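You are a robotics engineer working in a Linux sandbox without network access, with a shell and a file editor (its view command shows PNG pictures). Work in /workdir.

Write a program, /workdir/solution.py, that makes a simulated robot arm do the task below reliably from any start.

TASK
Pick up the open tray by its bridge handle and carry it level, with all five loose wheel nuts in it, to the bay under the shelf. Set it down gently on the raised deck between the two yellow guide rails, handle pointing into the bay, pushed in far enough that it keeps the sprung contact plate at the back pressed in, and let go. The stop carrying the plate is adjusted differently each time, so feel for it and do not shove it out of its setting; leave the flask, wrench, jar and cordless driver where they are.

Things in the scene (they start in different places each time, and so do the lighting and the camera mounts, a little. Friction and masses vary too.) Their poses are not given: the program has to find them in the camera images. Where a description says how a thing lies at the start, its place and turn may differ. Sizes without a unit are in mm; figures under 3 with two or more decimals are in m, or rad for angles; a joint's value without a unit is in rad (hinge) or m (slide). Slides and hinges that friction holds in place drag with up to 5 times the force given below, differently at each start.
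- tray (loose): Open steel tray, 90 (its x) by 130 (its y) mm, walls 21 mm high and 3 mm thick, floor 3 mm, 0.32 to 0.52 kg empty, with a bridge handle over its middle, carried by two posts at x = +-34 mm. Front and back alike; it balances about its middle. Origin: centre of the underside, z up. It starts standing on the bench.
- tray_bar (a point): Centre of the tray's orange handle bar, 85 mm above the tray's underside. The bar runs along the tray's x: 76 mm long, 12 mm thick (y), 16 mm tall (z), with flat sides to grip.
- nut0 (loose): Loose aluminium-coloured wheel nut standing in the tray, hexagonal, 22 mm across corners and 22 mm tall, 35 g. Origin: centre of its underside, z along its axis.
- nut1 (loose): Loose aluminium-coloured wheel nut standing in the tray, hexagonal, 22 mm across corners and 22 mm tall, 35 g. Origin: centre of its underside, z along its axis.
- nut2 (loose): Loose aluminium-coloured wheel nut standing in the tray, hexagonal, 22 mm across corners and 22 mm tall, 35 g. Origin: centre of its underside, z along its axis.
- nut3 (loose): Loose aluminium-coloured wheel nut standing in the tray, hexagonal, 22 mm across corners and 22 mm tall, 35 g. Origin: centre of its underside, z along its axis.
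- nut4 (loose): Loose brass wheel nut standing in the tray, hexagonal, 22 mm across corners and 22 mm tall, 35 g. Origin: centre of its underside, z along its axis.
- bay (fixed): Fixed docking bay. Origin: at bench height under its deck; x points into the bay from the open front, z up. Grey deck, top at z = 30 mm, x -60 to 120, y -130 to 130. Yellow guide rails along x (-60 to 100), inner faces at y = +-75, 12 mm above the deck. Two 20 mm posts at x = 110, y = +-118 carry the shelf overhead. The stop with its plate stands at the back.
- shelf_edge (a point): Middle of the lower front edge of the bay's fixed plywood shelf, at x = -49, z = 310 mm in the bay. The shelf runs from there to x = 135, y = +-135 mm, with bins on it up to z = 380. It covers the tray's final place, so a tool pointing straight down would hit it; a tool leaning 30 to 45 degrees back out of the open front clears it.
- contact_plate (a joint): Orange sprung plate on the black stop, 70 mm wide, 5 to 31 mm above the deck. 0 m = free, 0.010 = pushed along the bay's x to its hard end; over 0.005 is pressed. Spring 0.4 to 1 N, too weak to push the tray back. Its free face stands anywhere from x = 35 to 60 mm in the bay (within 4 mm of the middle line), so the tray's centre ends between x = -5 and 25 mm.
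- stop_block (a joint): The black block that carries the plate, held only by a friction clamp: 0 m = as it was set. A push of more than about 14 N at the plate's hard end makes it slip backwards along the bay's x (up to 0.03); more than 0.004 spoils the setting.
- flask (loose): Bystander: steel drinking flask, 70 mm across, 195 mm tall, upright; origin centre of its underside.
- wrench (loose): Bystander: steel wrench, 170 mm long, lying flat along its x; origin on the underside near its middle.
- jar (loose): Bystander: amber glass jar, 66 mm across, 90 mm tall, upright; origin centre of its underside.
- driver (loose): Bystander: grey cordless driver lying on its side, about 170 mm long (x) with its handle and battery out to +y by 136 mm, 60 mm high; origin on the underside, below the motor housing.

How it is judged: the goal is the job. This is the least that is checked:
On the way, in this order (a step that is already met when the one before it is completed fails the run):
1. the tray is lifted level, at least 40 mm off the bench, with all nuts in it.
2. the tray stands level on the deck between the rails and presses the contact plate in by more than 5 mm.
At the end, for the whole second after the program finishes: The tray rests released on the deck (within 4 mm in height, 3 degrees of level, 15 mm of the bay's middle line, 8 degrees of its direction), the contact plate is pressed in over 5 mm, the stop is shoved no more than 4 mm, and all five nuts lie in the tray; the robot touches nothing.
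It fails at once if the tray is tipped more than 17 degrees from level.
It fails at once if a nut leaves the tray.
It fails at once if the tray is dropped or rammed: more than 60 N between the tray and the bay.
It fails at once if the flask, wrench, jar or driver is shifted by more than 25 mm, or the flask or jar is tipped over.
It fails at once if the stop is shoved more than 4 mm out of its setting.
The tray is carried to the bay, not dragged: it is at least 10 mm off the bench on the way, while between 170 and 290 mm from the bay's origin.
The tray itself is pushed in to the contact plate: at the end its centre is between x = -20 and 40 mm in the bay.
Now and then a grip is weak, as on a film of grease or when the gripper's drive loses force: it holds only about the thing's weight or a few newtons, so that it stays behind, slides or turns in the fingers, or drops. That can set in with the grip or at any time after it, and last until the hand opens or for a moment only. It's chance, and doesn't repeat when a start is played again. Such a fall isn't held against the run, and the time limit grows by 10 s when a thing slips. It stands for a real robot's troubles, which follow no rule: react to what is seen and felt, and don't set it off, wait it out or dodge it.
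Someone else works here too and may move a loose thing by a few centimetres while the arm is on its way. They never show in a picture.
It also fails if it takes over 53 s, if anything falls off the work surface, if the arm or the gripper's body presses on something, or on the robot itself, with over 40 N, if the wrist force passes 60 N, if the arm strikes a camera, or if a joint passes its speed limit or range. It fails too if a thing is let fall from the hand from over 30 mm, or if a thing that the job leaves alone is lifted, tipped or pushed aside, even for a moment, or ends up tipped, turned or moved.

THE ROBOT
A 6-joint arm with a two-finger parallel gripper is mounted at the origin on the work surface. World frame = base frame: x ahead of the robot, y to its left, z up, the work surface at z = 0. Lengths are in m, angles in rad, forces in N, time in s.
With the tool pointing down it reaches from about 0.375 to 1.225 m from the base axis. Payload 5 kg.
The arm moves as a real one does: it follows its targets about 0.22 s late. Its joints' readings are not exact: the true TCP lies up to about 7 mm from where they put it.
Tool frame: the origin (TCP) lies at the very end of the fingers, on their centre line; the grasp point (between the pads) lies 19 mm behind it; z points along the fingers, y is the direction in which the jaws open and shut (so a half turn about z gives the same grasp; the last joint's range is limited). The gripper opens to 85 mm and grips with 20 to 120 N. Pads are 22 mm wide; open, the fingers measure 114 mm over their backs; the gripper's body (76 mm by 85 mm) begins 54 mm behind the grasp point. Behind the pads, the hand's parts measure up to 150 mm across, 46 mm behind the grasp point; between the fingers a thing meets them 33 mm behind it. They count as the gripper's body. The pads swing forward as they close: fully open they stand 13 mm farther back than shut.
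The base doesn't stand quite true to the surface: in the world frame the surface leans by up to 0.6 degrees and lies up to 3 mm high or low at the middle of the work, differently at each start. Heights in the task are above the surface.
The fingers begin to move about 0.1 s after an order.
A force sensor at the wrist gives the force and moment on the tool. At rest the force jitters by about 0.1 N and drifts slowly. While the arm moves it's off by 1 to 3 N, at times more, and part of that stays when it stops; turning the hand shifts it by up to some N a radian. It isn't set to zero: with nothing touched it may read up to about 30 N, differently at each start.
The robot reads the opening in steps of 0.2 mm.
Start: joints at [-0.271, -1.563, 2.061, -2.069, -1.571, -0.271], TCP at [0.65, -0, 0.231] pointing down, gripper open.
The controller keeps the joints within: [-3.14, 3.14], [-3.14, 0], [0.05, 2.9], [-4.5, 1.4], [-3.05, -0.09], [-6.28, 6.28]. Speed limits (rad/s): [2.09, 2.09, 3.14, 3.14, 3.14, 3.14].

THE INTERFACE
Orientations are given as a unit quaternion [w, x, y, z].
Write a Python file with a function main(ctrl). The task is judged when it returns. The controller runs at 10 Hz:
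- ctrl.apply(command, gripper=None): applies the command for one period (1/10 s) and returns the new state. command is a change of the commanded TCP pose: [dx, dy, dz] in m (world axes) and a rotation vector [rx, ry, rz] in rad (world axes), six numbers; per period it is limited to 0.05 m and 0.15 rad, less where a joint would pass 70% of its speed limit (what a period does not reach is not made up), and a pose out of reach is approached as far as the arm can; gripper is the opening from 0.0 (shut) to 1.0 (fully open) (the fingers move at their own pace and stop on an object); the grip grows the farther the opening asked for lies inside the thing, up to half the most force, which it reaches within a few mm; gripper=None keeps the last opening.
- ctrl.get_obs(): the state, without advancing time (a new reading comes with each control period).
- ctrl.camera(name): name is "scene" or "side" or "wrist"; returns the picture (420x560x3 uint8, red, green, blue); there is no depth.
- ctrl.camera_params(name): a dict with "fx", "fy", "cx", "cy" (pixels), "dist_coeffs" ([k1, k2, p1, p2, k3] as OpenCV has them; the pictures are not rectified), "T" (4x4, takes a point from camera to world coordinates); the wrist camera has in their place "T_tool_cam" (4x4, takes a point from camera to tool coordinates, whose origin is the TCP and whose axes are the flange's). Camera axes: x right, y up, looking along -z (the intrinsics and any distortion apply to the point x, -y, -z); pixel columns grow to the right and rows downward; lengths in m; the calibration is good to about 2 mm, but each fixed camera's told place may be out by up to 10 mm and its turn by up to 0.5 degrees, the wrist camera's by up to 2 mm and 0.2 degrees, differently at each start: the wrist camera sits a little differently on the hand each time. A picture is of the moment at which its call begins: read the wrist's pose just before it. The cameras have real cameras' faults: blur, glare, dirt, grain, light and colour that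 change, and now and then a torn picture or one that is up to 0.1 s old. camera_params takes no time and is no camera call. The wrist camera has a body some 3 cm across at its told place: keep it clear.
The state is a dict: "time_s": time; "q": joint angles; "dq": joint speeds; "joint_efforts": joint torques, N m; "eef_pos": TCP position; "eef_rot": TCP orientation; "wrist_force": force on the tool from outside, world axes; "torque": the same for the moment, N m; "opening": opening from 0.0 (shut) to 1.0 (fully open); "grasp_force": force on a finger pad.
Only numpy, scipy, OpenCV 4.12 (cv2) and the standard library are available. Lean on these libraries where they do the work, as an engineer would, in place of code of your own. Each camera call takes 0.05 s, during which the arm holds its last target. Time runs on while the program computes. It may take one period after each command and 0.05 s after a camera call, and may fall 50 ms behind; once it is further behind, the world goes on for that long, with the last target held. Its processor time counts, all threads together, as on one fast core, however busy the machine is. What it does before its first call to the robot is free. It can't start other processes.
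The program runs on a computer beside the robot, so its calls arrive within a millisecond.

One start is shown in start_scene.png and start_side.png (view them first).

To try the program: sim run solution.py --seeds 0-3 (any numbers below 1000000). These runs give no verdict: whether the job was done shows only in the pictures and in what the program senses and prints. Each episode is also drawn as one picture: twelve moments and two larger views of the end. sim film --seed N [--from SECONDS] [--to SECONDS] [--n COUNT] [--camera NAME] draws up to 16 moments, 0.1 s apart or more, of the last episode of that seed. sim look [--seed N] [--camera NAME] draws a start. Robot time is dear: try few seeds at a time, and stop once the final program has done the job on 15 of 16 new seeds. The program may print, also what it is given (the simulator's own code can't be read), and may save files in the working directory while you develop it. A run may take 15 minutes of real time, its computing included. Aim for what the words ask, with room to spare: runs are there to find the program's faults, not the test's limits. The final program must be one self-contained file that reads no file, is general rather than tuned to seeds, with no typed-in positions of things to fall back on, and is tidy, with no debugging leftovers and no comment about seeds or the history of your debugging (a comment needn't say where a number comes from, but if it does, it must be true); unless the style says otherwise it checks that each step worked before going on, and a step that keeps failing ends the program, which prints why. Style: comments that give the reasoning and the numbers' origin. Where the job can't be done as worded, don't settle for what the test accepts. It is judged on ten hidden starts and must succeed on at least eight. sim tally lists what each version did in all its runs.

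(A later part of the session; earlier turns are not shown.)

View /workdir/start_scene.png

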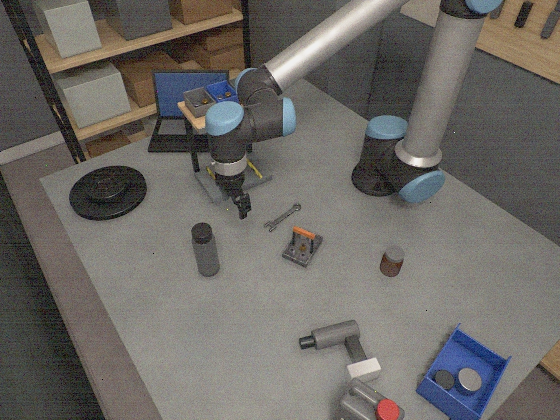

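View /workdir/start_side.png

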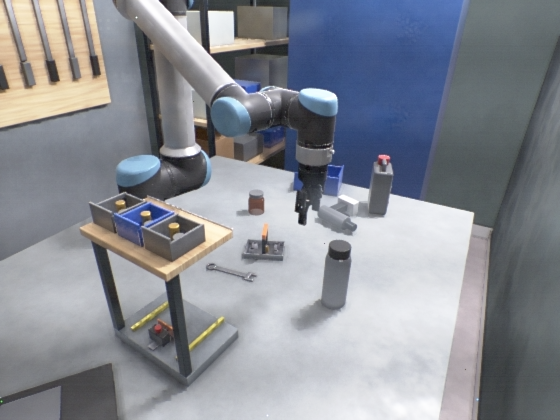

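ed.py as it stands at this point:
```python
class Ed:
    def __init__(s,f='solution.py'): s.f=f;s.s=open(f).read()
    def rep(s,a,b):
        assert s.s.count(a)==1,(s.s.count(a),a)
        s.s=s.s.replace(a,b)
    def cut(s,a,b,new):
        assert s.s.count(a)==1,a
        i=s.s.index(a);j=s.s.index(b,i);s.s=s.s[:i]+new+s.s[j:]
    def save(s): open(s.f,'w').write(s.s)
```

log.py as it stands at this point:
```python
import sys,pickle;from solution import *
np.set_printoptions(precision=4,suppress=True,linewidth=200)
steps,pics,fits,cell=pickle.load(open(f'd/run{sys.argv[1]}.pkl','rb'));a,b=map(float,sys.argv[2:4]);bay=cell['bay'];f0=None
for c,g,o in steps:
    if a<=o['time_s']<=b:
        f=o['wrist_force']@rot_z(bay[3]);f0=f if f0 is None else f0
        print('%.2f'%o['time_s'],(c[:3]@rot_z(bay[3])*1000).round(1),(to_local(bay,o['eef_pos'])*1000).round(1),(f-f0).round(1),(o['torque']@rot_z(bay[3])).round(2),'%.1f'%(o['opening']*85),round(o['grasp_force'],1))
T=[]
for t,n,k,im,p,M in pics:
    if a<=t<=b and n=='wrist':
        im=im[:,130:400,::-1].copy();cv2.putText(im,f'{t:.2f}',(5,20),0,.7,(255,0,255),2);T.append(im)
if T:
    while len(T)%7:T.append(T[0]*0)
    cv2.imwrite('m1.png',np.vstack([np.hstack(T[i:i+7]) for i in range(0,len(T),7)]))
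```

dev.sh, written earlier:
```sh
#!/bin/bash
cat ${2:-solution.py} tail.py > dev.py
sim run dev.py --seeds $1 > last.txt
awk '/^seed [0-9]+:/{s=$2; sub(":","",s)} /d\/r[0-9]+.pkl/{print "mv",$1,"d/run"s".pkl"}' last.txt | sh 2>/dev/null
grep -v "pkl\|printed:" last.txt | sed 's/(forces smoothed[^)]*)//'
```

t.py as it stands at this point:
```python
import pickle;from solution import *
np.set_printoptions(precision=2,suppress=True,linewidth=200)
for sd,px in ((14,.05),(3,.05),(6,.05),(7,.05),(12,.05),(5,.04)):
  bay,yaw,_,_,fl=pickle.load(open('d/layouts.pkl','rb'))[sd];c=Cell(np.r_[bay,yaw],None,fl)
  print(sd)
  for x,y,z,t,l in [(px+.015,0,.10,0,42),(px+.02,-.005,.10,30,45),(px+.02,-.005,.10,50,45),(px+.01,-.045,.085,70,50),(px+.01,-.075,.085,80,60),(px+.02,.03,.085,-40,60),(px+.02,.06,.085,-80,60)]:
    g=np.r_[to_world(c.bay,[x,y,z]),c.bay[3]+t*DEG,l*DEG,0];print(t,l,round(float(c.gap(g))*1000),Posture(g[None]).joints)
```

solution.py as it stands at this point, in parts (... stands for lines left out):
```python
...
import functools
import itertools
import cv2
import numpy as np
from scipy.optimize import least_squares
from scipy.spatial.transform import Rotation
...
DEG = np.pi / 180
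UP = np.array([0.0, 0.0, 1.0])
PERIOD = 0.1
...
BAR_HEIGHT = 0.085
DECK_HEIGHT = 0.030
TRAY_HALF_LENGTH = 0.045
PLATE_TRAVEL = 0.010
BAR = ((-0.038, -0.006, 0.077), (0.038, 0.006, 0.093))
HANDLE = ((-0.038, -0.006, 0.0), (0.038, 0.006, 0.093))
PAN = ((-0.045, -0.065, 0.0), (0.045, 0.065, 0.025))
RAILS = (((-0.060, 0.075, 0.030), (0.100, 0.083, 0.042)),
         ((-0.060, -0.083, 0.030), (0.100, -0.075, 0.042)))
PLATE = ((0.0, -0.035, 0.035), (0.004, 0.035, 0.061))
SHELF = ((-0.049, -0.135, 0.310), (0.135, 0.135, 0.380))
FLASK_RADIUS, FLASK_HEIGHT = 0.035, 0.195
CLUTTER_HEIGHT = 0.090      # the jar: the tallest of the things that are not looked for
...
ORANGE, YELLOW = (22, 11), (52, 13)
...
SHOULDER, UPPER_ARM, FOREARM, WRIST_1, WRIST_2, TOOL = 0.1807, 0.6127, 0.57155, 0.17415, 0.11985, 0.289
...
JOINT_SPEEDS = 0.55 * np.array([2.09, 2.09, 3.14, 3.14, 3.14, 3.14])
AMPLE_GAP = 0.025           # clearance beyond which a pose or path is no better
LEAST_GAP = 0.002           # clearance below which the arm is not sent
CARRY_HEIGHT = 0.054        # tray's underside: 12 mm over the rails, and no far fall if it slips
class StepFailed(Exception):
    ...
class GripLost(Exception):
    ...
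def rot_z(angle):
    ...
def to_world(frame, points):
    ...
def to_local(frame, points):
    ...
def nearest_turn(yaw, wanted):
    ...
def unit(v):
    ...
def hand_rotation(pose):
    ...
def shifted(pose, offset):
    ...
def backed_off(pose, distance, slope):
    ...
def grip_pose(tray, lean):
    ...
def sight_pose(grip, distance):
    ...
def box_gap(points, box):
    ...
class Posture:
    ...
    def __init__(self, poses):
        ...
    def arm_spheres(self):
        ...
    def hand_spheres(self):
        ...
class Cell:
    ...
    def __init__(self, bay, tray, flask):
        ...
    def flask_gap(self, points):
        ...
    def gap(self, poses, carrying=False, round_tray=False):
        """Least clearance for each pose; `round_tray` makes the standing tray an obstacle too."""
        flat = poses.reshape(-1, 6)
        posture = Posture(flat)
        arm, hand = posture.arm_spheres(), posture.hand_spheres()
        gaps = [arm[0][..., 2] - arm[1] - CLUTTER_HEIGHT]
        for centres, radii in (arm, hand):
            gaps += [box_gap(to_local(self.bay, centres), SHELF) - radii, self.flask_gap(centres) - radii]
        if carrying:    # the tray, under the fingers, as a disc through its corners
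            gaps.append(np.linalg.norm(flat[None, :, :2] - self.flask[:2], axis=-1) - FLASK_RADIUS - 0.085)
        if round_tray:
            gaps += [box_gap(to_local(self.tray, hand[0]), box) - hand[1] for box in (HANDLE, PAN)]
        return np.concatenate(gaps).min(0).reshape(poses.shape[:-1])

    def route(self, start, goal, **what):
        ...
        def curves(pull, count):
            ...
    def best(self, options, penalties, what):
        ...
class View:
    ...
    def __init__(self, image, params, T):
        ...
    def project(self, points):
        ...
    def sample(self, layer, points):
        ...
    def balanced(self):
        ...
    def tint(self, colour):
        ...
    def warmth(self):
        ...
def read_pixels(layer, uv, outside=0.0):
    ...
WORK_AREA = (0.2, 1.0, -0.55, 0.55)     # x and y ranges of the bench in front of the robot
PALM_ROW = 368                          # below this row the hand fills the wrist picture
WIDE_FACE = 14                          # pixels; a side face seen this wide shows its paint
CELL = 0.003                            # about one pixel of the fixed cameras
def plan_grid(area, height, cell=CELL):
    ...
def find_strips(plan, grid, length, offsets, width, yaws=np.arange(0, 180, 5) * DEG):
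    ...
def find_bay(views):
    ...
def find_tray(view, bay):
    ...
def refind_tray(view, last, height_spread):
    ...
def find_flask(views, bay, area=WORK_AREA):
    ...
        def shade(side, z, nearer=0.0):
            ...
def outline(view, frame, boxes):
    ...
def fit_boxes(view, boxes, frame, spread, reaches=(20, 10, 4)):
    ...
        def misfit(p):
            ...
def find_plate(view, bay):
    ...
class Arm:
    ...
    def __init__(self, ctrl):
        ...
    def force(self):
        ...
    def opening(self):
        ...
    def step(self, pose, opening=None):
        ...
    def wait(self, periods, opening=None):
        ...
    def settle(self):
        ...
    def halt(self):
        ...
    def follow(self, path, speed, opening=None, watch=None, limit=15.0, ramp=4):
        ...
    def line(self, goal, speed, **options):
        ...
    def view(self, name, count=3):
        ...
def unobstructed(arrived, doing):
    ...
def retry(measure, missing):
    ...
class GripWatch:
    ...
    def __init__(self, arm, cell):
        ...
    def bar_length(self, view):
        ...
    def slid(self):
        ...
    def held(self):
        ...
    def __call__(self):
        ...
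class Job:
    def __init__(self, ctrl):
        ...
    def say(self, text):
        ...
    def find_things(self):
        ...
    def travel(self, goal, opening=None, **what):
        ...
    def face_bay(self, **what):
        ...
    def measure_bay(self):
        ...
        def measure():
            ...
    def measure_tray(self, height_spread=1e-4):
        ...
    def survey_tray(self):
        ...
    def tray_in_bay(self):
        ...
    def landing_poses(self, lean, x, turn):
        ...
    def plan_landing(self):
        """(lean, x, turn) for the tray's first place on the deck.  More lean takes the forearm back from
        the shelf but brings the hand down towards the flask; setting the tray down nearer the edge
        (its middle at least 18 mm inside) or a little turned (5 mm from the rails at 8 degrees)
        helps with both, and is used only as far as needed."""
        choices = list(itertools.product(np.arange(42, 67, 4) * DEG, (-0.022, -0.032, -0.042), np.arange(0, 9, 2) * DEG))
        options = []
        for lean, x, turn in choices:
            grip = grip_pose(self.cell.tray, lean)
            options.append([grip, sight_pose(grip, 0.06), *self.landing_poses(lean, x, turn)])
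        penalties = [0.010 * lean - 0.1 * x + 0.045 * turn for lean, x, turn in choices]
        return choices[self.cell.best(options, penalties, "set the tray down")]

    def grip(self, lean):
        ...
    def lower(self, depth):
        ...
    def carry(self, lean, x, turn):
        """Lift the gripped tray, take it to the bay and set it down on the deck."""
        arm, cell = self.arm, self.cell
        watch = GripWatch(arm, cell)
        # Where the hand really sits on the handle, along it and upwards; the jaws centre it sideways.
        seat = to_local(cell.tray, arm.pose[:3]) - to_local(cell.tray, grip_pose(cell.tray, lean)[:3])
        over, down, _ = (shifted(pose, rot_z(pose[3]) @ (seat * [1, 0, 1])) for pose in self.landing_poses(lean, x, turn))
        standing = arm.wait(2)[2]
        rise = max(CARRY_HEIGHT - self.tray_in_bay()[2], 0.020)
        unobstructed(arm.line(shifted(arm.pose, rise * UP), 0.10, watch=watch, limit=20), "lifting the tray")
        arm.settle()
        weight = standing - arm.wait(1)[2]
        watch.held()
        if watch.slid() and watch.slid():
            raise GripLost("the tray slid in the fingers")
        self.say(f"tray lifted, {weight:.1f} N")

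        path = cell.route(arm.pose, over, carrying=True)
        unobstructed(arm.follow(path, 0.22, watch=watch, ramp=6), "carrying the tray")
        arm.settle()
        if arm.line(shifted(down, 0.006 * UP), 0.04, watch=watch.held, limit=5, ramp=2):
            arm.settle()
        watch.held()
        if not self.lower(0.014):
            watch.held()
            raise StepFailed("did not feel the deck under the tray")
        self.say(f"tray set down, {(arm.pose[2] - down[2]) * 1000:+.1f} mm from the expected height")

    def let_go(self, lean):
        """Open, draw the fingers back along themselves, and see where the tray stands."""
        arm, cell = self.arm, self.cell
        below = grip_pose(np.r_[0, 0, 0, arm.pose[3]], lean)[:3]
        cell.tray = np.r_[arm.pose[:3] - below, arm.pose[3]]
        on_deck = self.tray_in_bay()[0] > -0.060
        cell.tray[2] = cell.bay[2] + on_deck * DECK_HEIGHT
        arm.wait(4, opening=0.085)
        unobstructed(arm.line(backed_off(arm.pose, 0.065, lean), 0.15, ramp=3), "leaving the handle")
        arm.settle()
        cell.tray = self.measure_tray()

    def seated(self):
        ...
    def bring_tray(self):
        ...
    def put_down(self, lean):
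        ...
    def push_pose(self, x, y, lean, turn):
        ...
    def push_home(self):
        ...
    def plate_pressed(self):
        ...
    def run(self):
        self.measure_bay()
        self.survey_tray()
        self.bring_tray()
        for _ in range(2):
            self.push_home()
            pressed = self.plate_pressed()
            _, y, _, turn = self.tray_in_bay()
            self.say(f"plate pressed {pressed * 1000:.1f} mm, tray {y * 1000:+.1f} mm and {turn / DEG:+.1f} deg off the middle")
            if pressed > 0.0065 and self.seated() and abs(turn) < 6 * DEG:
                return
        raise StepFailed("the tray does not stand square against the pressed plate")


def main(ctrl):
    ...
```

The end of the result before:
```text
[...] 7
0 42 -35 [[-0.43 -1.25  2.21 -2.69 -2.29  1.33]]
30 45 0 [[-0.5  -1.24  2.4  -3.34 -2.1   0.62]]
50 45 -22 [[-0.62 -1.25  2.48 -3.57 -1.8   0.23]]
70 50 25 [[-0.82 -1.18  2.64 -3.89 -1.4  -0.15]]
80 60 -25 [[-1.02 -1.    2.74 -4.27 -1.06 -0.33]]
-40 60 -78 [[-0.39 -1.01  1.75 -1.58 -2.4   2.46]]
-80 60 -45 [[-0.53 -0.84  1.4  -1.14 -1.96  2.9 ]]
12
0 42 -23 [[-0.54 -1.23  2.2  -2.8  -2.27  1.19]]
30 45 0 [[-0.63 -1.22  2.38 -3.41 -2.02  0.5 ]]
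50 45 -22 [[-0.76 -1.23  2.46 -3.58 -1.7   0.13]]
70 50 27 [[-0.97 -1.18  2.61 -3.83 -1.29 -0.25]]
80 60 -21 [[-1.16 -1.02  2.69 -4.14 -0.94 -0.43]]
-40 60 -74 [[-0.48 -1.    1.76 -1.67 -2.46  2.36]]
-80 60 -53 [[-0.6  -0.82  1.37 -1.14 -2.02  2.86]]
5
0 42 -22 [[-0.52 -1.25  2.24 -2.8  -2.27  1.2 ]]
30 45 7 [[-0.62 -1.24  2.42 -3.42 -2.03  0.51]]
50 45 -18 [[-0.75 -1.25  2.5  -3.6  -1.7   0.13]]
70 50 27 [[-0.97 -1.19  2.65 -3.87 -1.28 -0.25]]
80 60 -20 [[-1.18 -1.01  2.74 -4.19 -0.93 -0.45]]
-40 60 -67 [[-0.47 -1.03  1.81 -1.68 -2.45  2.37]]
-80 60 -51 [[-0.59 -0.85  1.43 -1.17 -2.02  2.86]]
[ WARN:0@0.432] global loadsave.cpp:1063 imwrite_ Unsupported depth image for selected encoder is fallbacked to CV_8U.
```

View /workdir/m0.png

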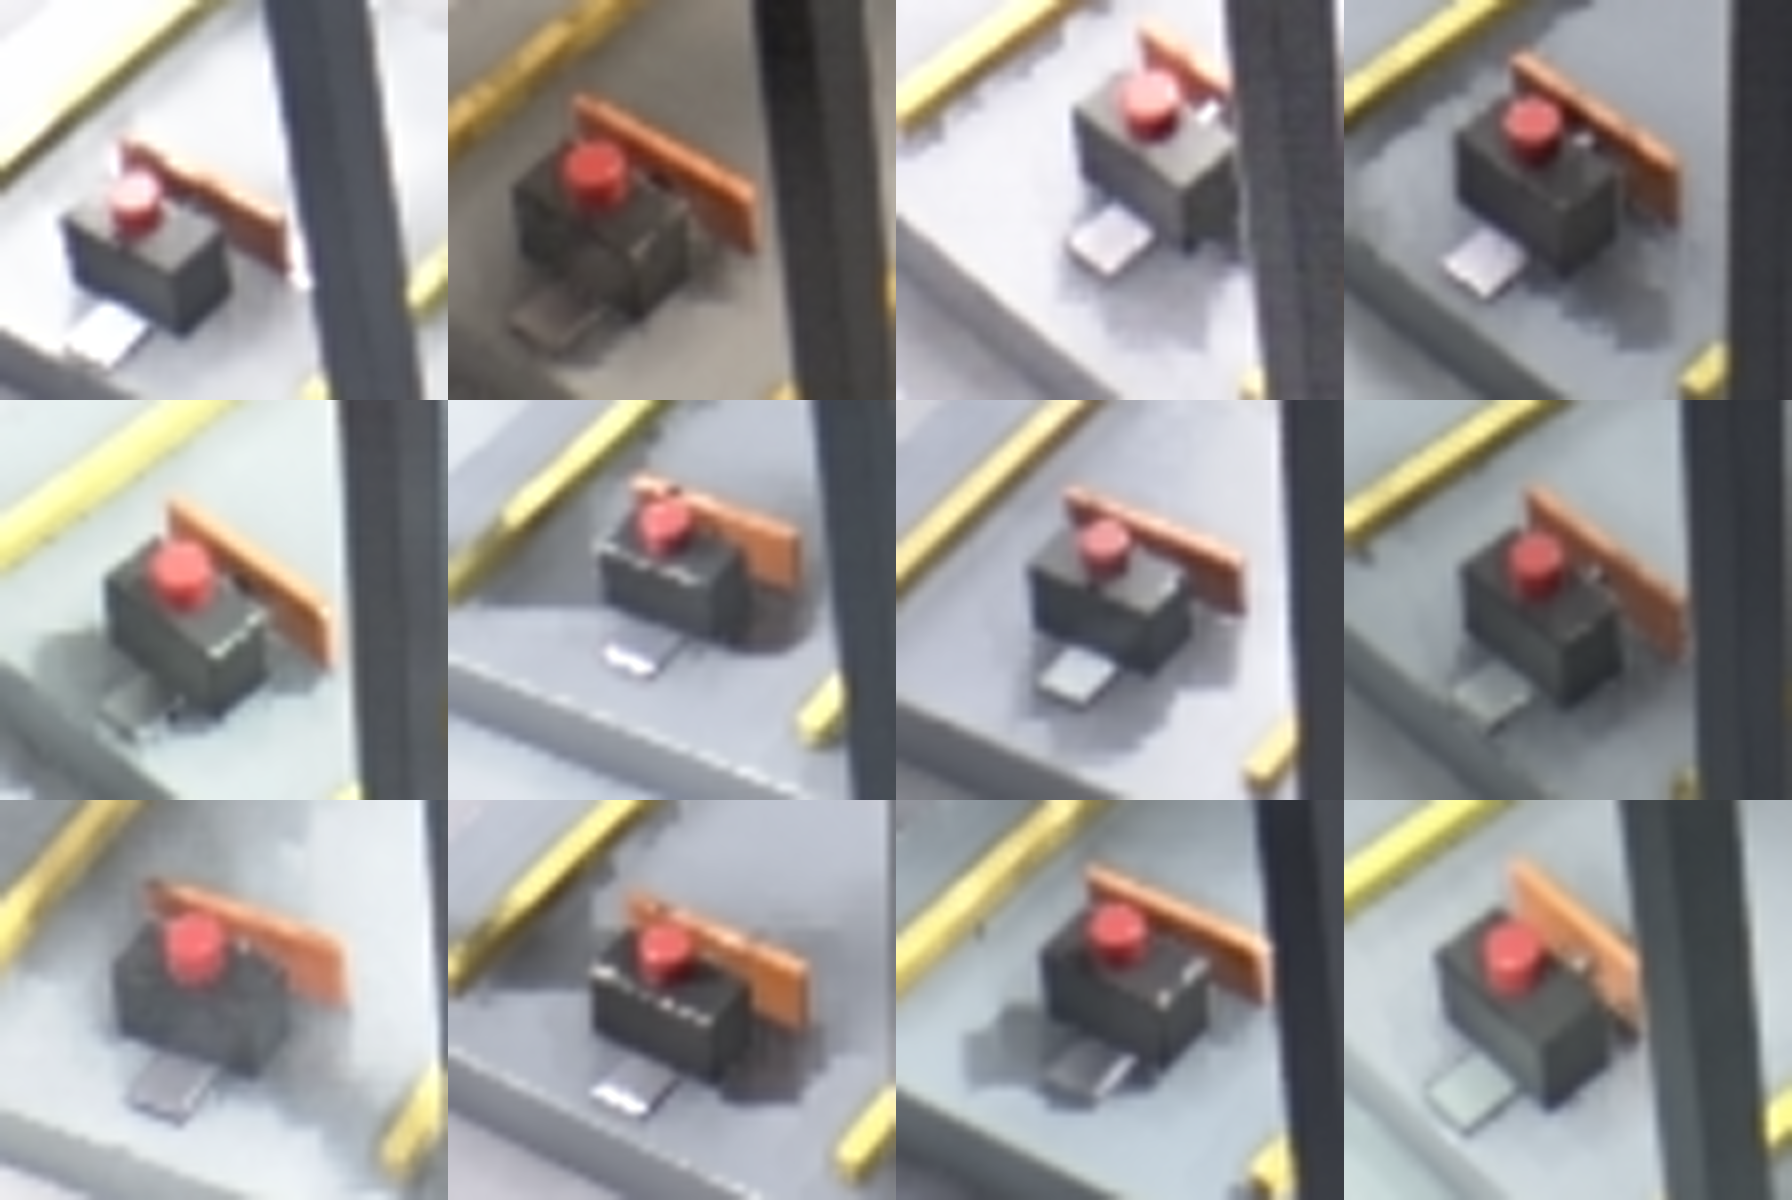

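```bash
cd /workdir; python3 - <<'E'
from ed import Ed
e=Ed('exp.py')
e.rep('''[(px+.015,0,.10,0,30),(px+.02,-.005,.10,50,35),(px+.01,-.075,.085,80,60),(px+.04,-.09,.075,85,72)]''','''[(-.12,-.10,.13,60,55),(px+.0,-.065,.085,80,58),(px+.004,-.05,.075,90,60),(px+.004,-.07,.06,90,68)]''')
e.rep("self.travel(g);","self.arm.line(g,.15);self.arm.settle();")
e.save()
E
./dev.sh 14 exp.py; python3 - <<'E'
import pickle,cv2,numpy as np
s,p,f,c=pickle.load(open('d/run14.pkl','rb'))
g=lambda im:cv2.resize((255*(im[:,:,::-1]/255)**.6).astype('u1'),None,fx=1.7,fy=1.7,interpolation=cv2.INTER_CUBIC)
L=[g(x[3]) for x in p[-4:]]
cv2.imwrite('m0.png',np.vstack([np.hstack(L[:2]),np.hstack(L[2:])]))
E
```

View /workdir/m0.png

```text
seed 14: stopped at 4.71 s: the arm or the gripper's body pressed on something with over 40 N (4.71 s, 0.43 s of it while the program computed)
  peaks : {'wrist_N': 3.53, 'joint_speed': 0.35}
          gap look into the bay [75.]
      2.8 s  bay measured, plate at x = 46.9 mm
    0.05897688565461398 [[-1.1301 -1.3909  3.0421 -4.0572 -1.0251 -0.4392]]
seed 14 drawn, picture: /workdir/pics/film_31_14.png
1 run
Traceback (most recent call last):
  File "<stdin>", line 5, in <module>
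ValueError: all the input array dimensions except for the concatenation axis must match exactly, but along dimension 1, the array at index 0 has size 1904 and the array at index 1 has size 952
```

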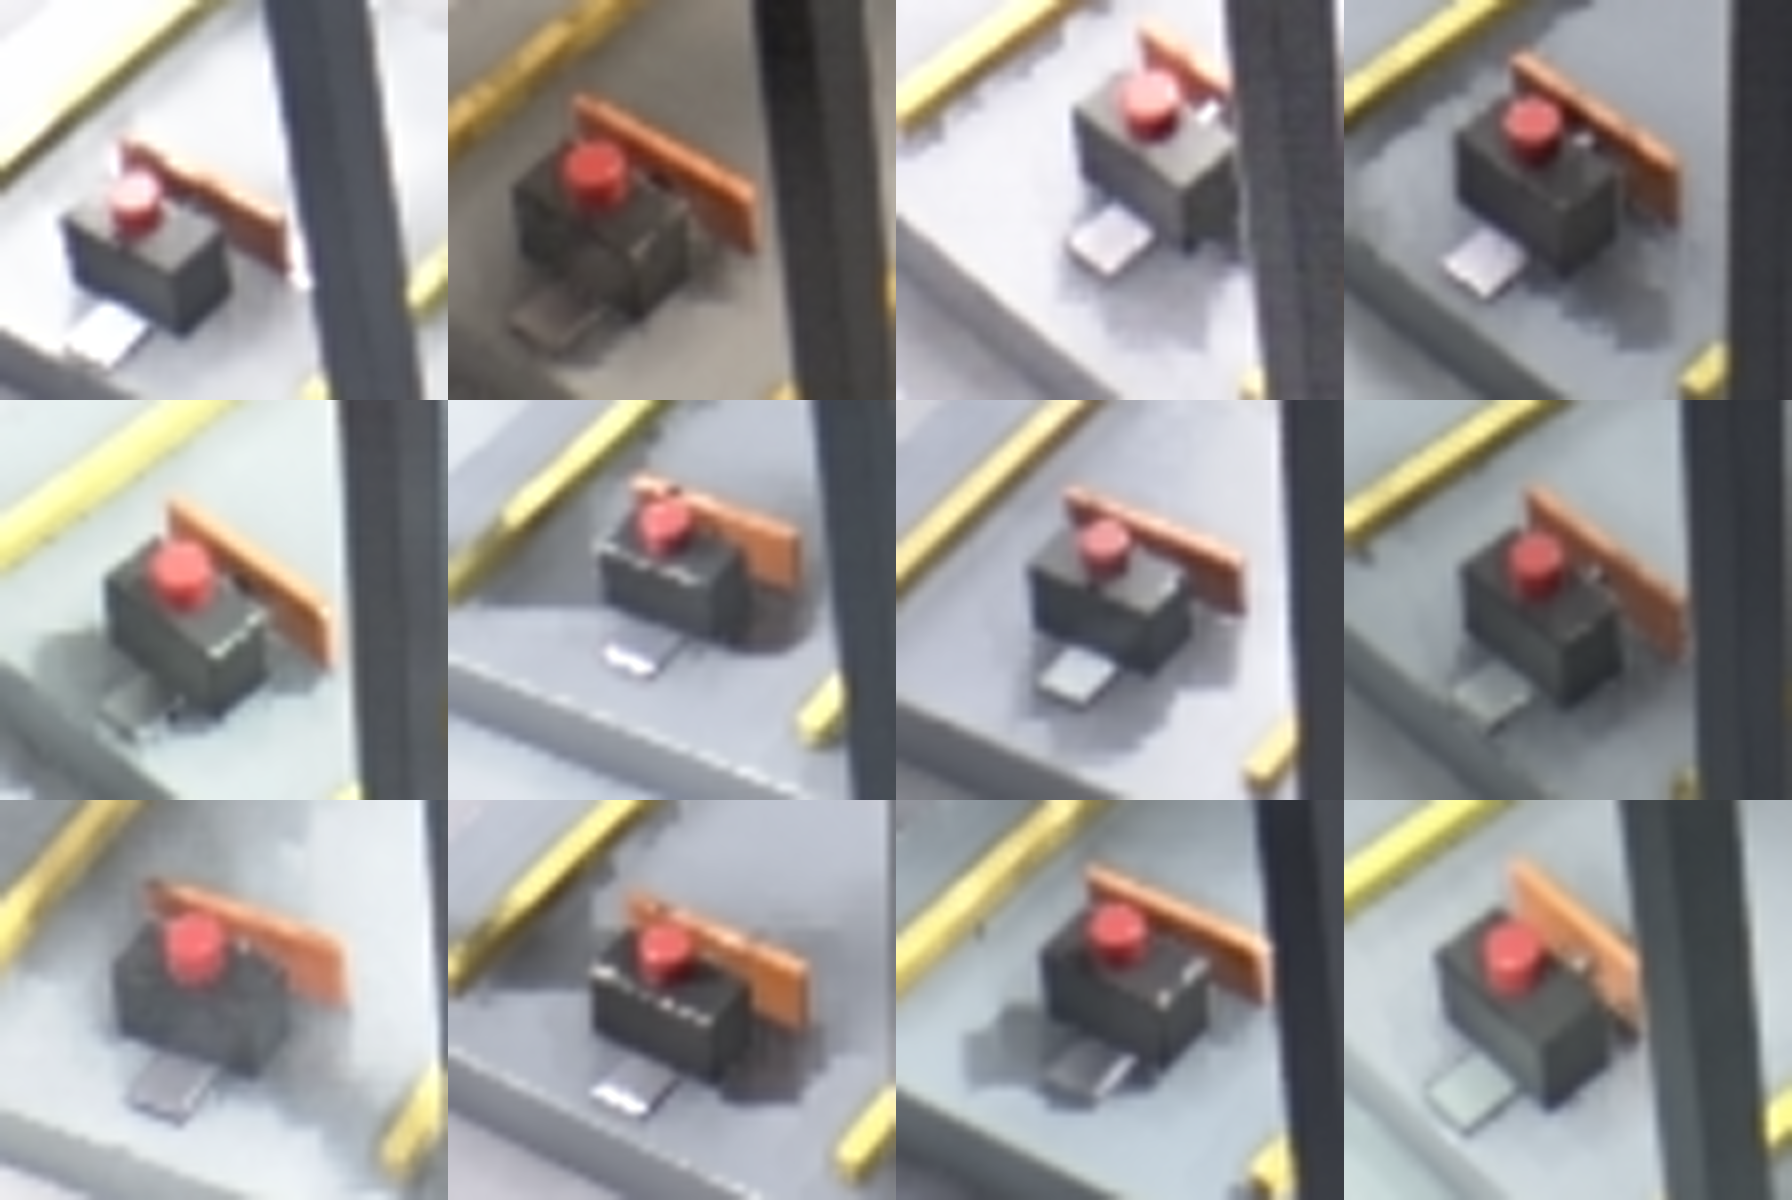

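```bash
cd /workdir; python3 - <<'E'
from ed import Ed
import shutil
e=Ed()
e.rep('''        gaps = [arm[0][..., 2] - arm[1] - CLUTTER_HEIGHT]
''','''        # Folded past 2.75 rad the arm nears its own upper link; 0.1 rad of elbow is some 50 mm at the wrist.
        gaps = [arm[0][..., 2] - arm[1] - CLUTTER_HEIGHT, 0.5 * (2.75 - posture.joints[None, :, 2])]
''')
e.save()
shutil.copy('solution.py','exp.py')
e=Ed('exp.py')
e.rep('        self.survey_tray()\n','''        c=self.cell;px=c.plate_x
        for x,y,z,t,l in [(-.07,-.02,.11,45,45),(px+.0,-.04,.09,68,50),(px+.006,-.035,.08,84,46),(px+.006,-.02,.08,92,46)]:
            g=np.r_[to_world(c.bay,[x,y,z]),c.bay[3]+t*DEG,l*DEG,0]
            gap=c.gap(np.linspace(self.arm.pose,g,20)).min()
            print(gap,Posture(g[None]).joints)
            if gap>.004:
                self.arm.line(g,.15);self.arm.settle();self.arm.view("wrist")
        return
''')
e.save()
E
cat > t.py <<'E'
import pickle;from solution import *
np.set_printoptions(precision=2,suppress=True,linewidth=200)
for sd in (12,5,4,23,6):
  bay,yaw,_,_,fl=pickle.load(open('d/layouts.pkl','rb'))[sd];c=Cell(np.r_[bay,yaw],None,np.array([.77,.03,0]));px=.045
  p=np.r_[to_world(c.bay,[-.11,0,.165]),yaw,38*DEG,0];o=[]
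  for x,y,z,t,l in [(-.07,-.02,.11,45,45),(px+.0,-.04,.09,68,50),(px+.006,-.035,.08,84,46),(px+.006,-.02,.08,92,46)]:
    g=np.r_[to_world(c.bay,[x,y,z]),c.bay[3]+t*DEG,l*DEG,0];o.append(round(c.gap(np.linspace(p,g,20)).min()*1000));p=g
  print(sd,o)
E
python3 t.py
```

```text
12 [34, 30, 30, 38]
5 [34, 31, 31, 38]
4 [14, 25, 22, 26]
23 [20, 29, 29, 36]
6 [28, 30, 30, 38]
```

```bash
cd /workdir; rm -f m0.png; ./dev.sh 12 exp.py; python3 - <<'E'
import pickle,cv2,numpy as np
s,p,f,c=pickle.load(open('d/run12.pkl','rb'))
g=lambda im:cv2.resize((255*(im[:,:,::-1]/255)**.7).astype('u1'),None,fx=1.7,fy=1.7,interpolation=cv2.INTER_CUBIC)
L=[g(x[3]) for x in p[-4:]]
cv2.imwrite('m0.png',np.vstack([np.hstack(L[:2]),np.hstack(L[2:])]))
E
```

View /workdir/m0.png

```text
seed 12: stopped at 7.75 s: the force at the wrist passed 60 N (7.75 s, 0.41 s of it while the program computed)
  peaks : {'wrist_N': 60.9, 'joint_speed': 0.42}
          gap look into the bay [40.]
      3.0 s  bay measured, plate at x = 57.1 mm
    0.025638633607698007 [[-0.4219 -1.289   2.4215 -3.3644 -2.0312  0.519 ]]
    0.03175979356252427 [[-0.8706 -1.2119  2.572  -3.7964 -1.4403 -0.1103]]
    0.04022246526163967 [[-0.9956 -1.2579  2.5569 -3.5853 -1.1689 -0.4229]]
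seed 12 drawn, picture: /workdir/pics/film_32_12.png
1 run
```

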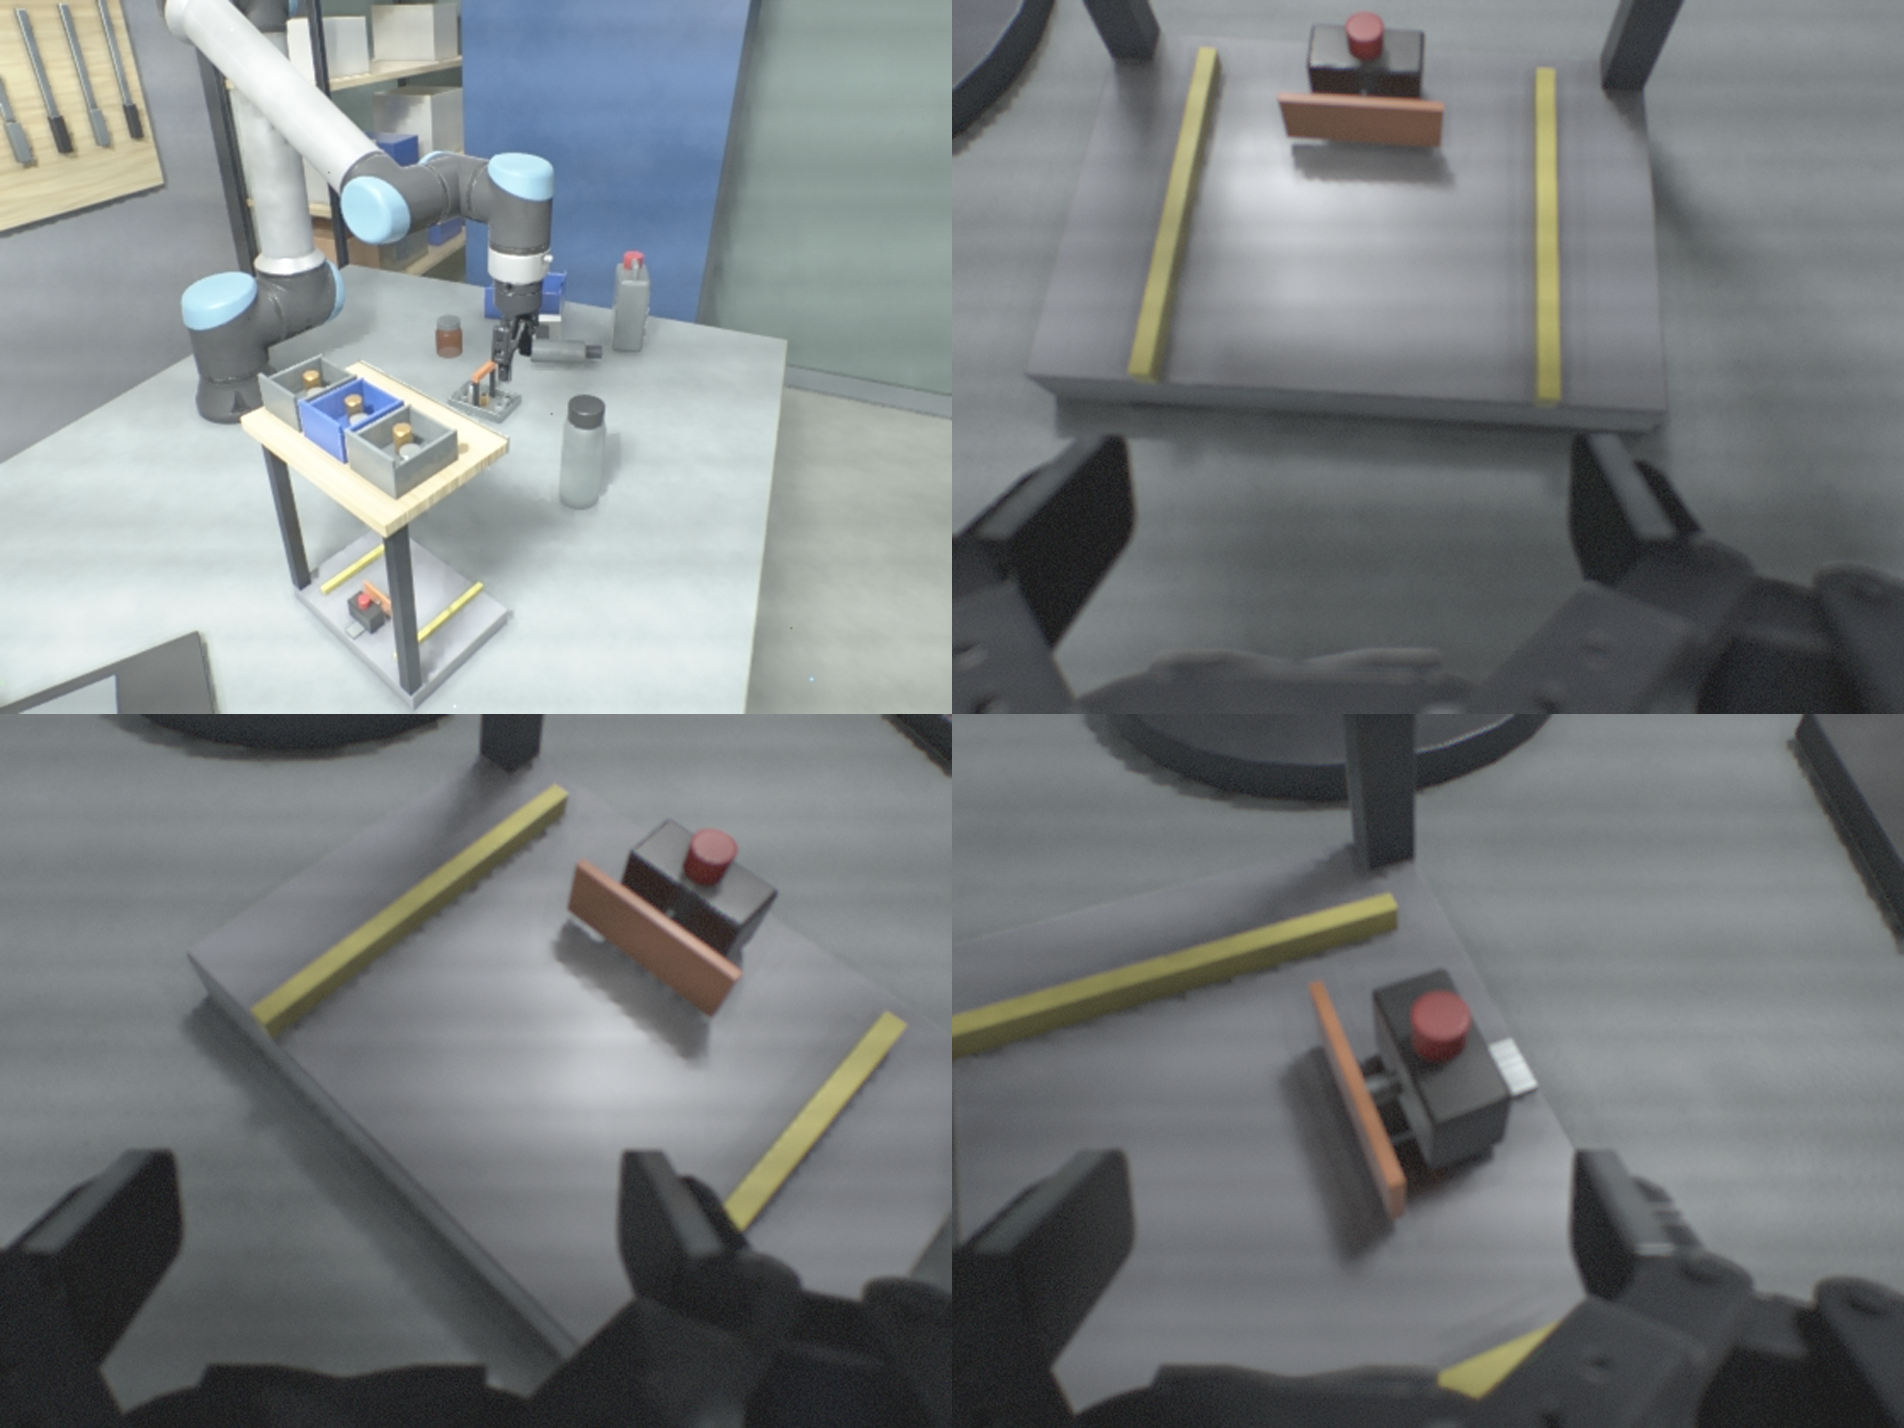

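```bash
cd /workdir; python3 - <<'E'
from ed import Ed
import shutil
shutil.copy('solution.py','exp.py')
e=Ed('exp.py')
e.rep('''from the expected height")
''','''from the expected height")
        inw=rot_z(cell.bay[3])[:,0];p0=arm.pose+np.r_[0,0,.0006,0,0,0];gap=cell.plate_x-.045-x
        print('gap to shelf',cell.gap(shifted(p0,inw*(gap+.012)+.006*UP)))
        for h in (.001,.0055,.004,.003,.002):
            arm.line(shifted(p0,inw*min((arm.pose-p0)[:3]@inw,gap)+h*UP),.03,ramp=1)
            arm.line(shifted(p0,inw*(gap-.002)+h*UP),.03,ramp=1);arm.settle();f0=arm.wait(2);tr=[]
            for k in range(40):
                arm.step(shifted(arm.pose,.0004*inw));f=(f0-arm.force)@inw
                tr.append('%.1f:%.1f'%(((arm.obs['eef_pos']-p0[:3])@inw-gap)*1000,f))
                if f>2.5:break
            print(h,' '.join(tr[::2]+tr[-2:]))
            arm.step(shifted(arm.pose,-.004*inw))
        raise StepFailed('test over')
''')
e.rep("np.arange(42, 67, 4) * DEG","[56*DEG]")
e.save()
E
./dev.sh 14 exp.py
```

```text
seed 14: ran (35.93 s, 0.38 s of it while the program computed)
  peaks : {'wrist_N': 7.48, 'joint_speed': 0.35}
          gap look into the bay [75.]
      2.8 s  bay measured, plate at x = 47.1 mm
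          gap set the tray down [106. 158.  56.  59.  82.]
      4.5 s  lean 56 deg, landing at x = -22 mm, turned 0 deg
     10.7 s  tray lifted, 7.1 N
     17.3 s  tray set down, +0.3 mm from the expected height
    gap to shelf 0.03764188708194668
    0.001 -2.2:0.0 -1.8:0.1 -1.1:0.2 -0.3:0.1 0.5:0.1 1.3:-0.1 2.1:0.4 2.8:4.7 2.5:1.1 2.8:4.7
    0.0055 -2.2:-0.1 -1.8:-0.2 -1.1:-0.0 -0.3:0.0 0.5:0.1 1.3:0.3 2.1:0.3 2.9:0.1 3.7:0.4 4.5:0.5 5.3:0.4 6.1:0.6 6.9:0.9 7.7:0.8 8.4:4.3 8.1:2.2 8.4:4.3
    0.004 -2.2:0.3 -1.8:0.1 -1.1:0.2 -0.3:-0.1 0.5:0.6 1.3:0.2 2.1:0.5 2.9:3.1 2.5:0.9 2.9:3.1
    0.003 -2.2:0.1 -1.8:0.2 -1.1:0.5 -0.3:0.1 0.5:0.4 1.3:0.8 2.1:0.8 2.8:3.6 2.5:1.3 2.8:3.6
    0.002 -2.2:0.3 -1.8:0.1 -1.1:0.1 -0.3:0.2 0.5:0.3 1.3:0.7 2.1:0.5 2.8:3.4 2.5:1.2 2.8:3.4
    stopped: test over
seed 14 drawn, picture: /workdir/pics/film_33_14.png
1 run
```

```bash
cd /workdir; python3 - <<'E'
import pickle;from solution import *
s,p,f,c=pickle.load(open('d/run12.pkl','rb'));t,_,n,im,pp,M=p[-1];v=View(im,pp,M)
x,y=np.meshgrid(np.arange(.04,.14,.000125),np.arange(.05,-.05,-.000125))
o=v.sample(v.rgb,to_world(c['bay'] if False else f[0][-1],np.stack([x,y,x*0+.034],-1)))[:,:,::-1].copy();o=(255*(o/255)**.6).astype('u1')
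for i in range(0,800,80):cv2.line(o,(770,i),(800,i),(0,255,0));cv2.line(o,(i,0),(i,30),(0,255,0))
cv2.imwrite('m0.png',o)
E
python3 log.py 5 23.4 26 | cut -c1-110; cp m1.png m2.png; python3 log.py 5 12.5 15 | cut -c1-110; python3 -c "
import cv2,numpy as np;cv2.imwrite('m1.png',np.vstack([cv2.imread('m1.png'),cv2.imread('m2.png')]))"
```

View /workdir/m0.png

View /workdir/m1.png

```text
23.43 [0. 0. 0.] [-389.8 -131.5   80.9] [0. 0. 0.] [ 0.31  1.47 -0.02] 72.8 0.0
23.53 [0. 0. 0.] [-389.8 -131.5   80.9] [-0.1  0.  -0. ] [0.31 1.46 0.01] 58.7 0.0
23.63 [0. 0. 0.] [-389.8 -131.5   80.9] [ 0.1 -0.2  0.1] [ 0.32  1.48 -0.01] 43.8 0.0
23.73 [0. 0. 0.] [-389.8 -131.5   80.9] [-0.  -0.3  0.1] [ 0.31  1.47 -0.02] 28.0 0.0
23.83 [0. 0. 0.] [-389.8 -131.5   80.9] [-0.7  4.5 -0.1] [1.1  1.37 1.43] 12.2 3.6
23.93 [0. 0. 0.] [-389.8 -131.4   81. ] [ 0.1 -0.3  0.9] [ 0.53  1.26 -0.09] 11.1 58.9
24.03 [0. 0. 0.] [-389.8 -131.4   81. ] [ 0.2 -0.1  1.1] [0.58 1.15 0.09] 11.1 58.9
24.28 [0. 0. 0.] [-389.8 -131.4   80.9] [0.3 0.1 0.2] [0.53 1.42 0.05] 11.7 19.3
24.38 [0. 0. 0.] [-389.8 -131.5   80.9] [ 0.5 -0.   0. ] [0.52 1.42 0.05] 11.7 19.3
24.48 [0.  0.  2.2] [-389.8 -131.5   81. ] [ 0.2  0.6 -1.6] [0.6  1.87 0.18] 11.7 19.3
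24.58 [0.  0.  4.5] [-389.7 -131.5   81.7] [ 0.6  0.3 -1.9] [0.56 1.85 0.13] 11.7 18.8
24.68 [0.  0.  6.7] [-389.7 -131.6   84.1] [ 0.1  0.6 -2.3] [0.53 1.79 0.13] 11.7 17.1
24.88 [0. 0. 0.] [-389.8 -131.5   91.6] [ 0.7 -0.  -0.9] [ 0.36  1.7  -0.03] 11.5 18.0
24.98 [0. 0. 0.] [-389.8 -131.5   93.2] [ 0.6  0.2 -1.1] [0.4  1.73 0.08] 11.3 18.8
25.08 [0. 0. 0.] [-389.8 -131.5   93.9] [ 0.7  0.6 -1.5] [0.44 1.73 0.16] 11.3 18.8
25.18 [0. 0. 0.] [-389.8 -131.5   94.2] [ 0.6  0.7 -1.4] [0.45 1.76 0.16] 11.3 18.8
25.28 [0. 0. 0.] [-389.8 -131.5   94.3] [ 0.7  0.7 -1.4] [0.44 1.74 0.17] 11.3 18.8
25.38 [0. 0. 0.] [-389.8 -131.5   94.3] [ 0.5  0.7 -1.5] [0.45 1.77 0.17] 11.3 18.8
25.48 [ 0.   0.  -0.5] [-389.8 -131.5   94.4] [ 0.6  0.5 -0.9] [0.42 1.67 0.13] 11.3 18.8
25.58 [ 0.   0.  -0.5] [-389.8 -131.5   94.3] [-0.1 -1.1  2.3] [ 0.17  0.93 -0.23] 11.3 19.1
25.68 [0.  0.  0.9] [-389.8 -131.5   94. ] [-0.5 -0.9  2.3] [ 0.18  1.   -0.24] 11.3 19.6
25.78 [0. 0. 0.] [-389.8 -131.5   94. ] [-0.4  0.1 -0.9] [0.35 1.71 0.01] 11.3 19.5
25.88 [0. 0. 0.] [-389.8 -131.5   94.1] [ 0.1 -0.2  0.2] [ 0.3   1.48 -0.03] 24.5 0.0
25.98 [0. 0. 0.] [-389.8 -131.5   94.2] [ 0.1 -0.   0.2] [ 0.31  1.47 -0.02] 39.3 0.0
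12.53 [0. 0. 0.] [-389.6 -130.2   84.2] [0. 0. 0.] [ 0.47  1.27 -0.07] 10.9 59.6
12.78 [0. 0. 0.] [-389.6 -130.2   84.3] [ 0.   0.  -0.1] [ 0.48  1.3  -0.04] 10.9 59.6
12.88 [0. 0. 0.] [-389.6 -130.2   84.2] [ 0.  -0.3  0.1] [ 0.49  1.26 -0.06] 10.9 59.6
12.98 [0.  0.  2.1] [-389.6 -130.2   84.3] [-0.   0.6 -2.8] [0.62 1.93 0.16] 10.9 59.4
13.08 [0.  0.  4.2] [-389.5 -130.4   84.9] [-0.2  0.3 -5.8] [0.38 2.7  0.  ] 10.9 59.0
13.18 [0.  0.  6.3] [-389.5 -130.5   87. ] [ 0.5  0.  -6.3] [ 0.38  2.59 -0.  ] 10.9 58.1
13.33 [0.  0.  8.5] [-389.5 -130.4   92.8] [-0.5  0.2 -6.2] [ 0.37  2.73 -0.02] 10.9 58.4
13.43 [0.  0.  8.5] [-389.5 -130.5   97.9] [-0.   0.2 -6. ] [ 0.36  2.76 -0.03] 10.9 58.4
13.53 [0.  0.  8.5] [-389.5 -130.5  104.8] [ 0.4  0.  -5.9] [ 0.36  2.72 -0.01] 10.9 58.4
13.68 [0.  0.  6.3] [-389.6 -130.4  115.6] [ 0.4 -0.1 -6. ] [ 0.38  2.65 -0.02] 10.9 58.4
13.78 [0.  0.  4.2] [-389.5 -130.4  121.5] [ 0.4  0.  -5.4] [ 0.35  2.67 -0.03] 10.9 58.4
13.88 [0.  0.  2.1] [-389.5 -130.4  126.7] [ 0.1 -0.1 -5.5] [ 0.36  2.65 -0.02] 10.9 58.4
14.08 [0. 0. 0.] [-389.5 -130.4  133. ] [ 0.3 -0.1 -6.1] [ 0.35  2.65 -0.01] 10.9 58.4
14.18 [0. 0. 0.] [-389.5 -130.4  134. ] [-0.  -0.2 -5.8] [ 0.33  2.69 -0.01] 10.9 58.4
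14.28 [0. 0. 0.] [-389.5 -130.4  134.4] [ 0.2  0.2 -6.4] [ 0.37  2.71 -0.02] 10.9 58.4
14.38 [0. 0. 0.] [-389.5 -130.4  134.5] [ 0.1  0.2 -6.1] [ 0.35  2.71 -0.02] 10.9 58.4
14.48 [ 0.   0.  -2.4] [-389.5 -130.4  134.6] [ 0.2  0.1 -5.8] [ 0.36  2.67 -0.02] 10.9 58.4
14.58 [ 0.   0.  -4.8] [-389.5 -130.4  133.7] [ 0.2  0.2 -5.3] [ 0.35  2.65 -0.02] 10.9 58.4
14.68 [ 0.   0.  -4.8] [-389.6 -130.4  131.3] [ 0.2  0.  -5. ] [ 0.36  2.64 -0.04] 10.9 58.4
14.78 [ 0.   0.  -4.8] [-389.5 -130.4  127.5] [ 0.5  0.4 -5.7] [ 0.36  2.67 -0.03] 10.9 58.4
14.88 [ 0.   0.  -4.8] [-389.5 -130.4  123.1] [ 0.4 -0.1 -5.7] [ 0.38  2.69 -0.02] 10.9 58.5
14.98 [ 0.   0.  -4.8] [-389.5 -130.4  118.4] [-0.4  0.5 -5.6] [ 0.36  2.68 -0.02] 10.9 58.5
```

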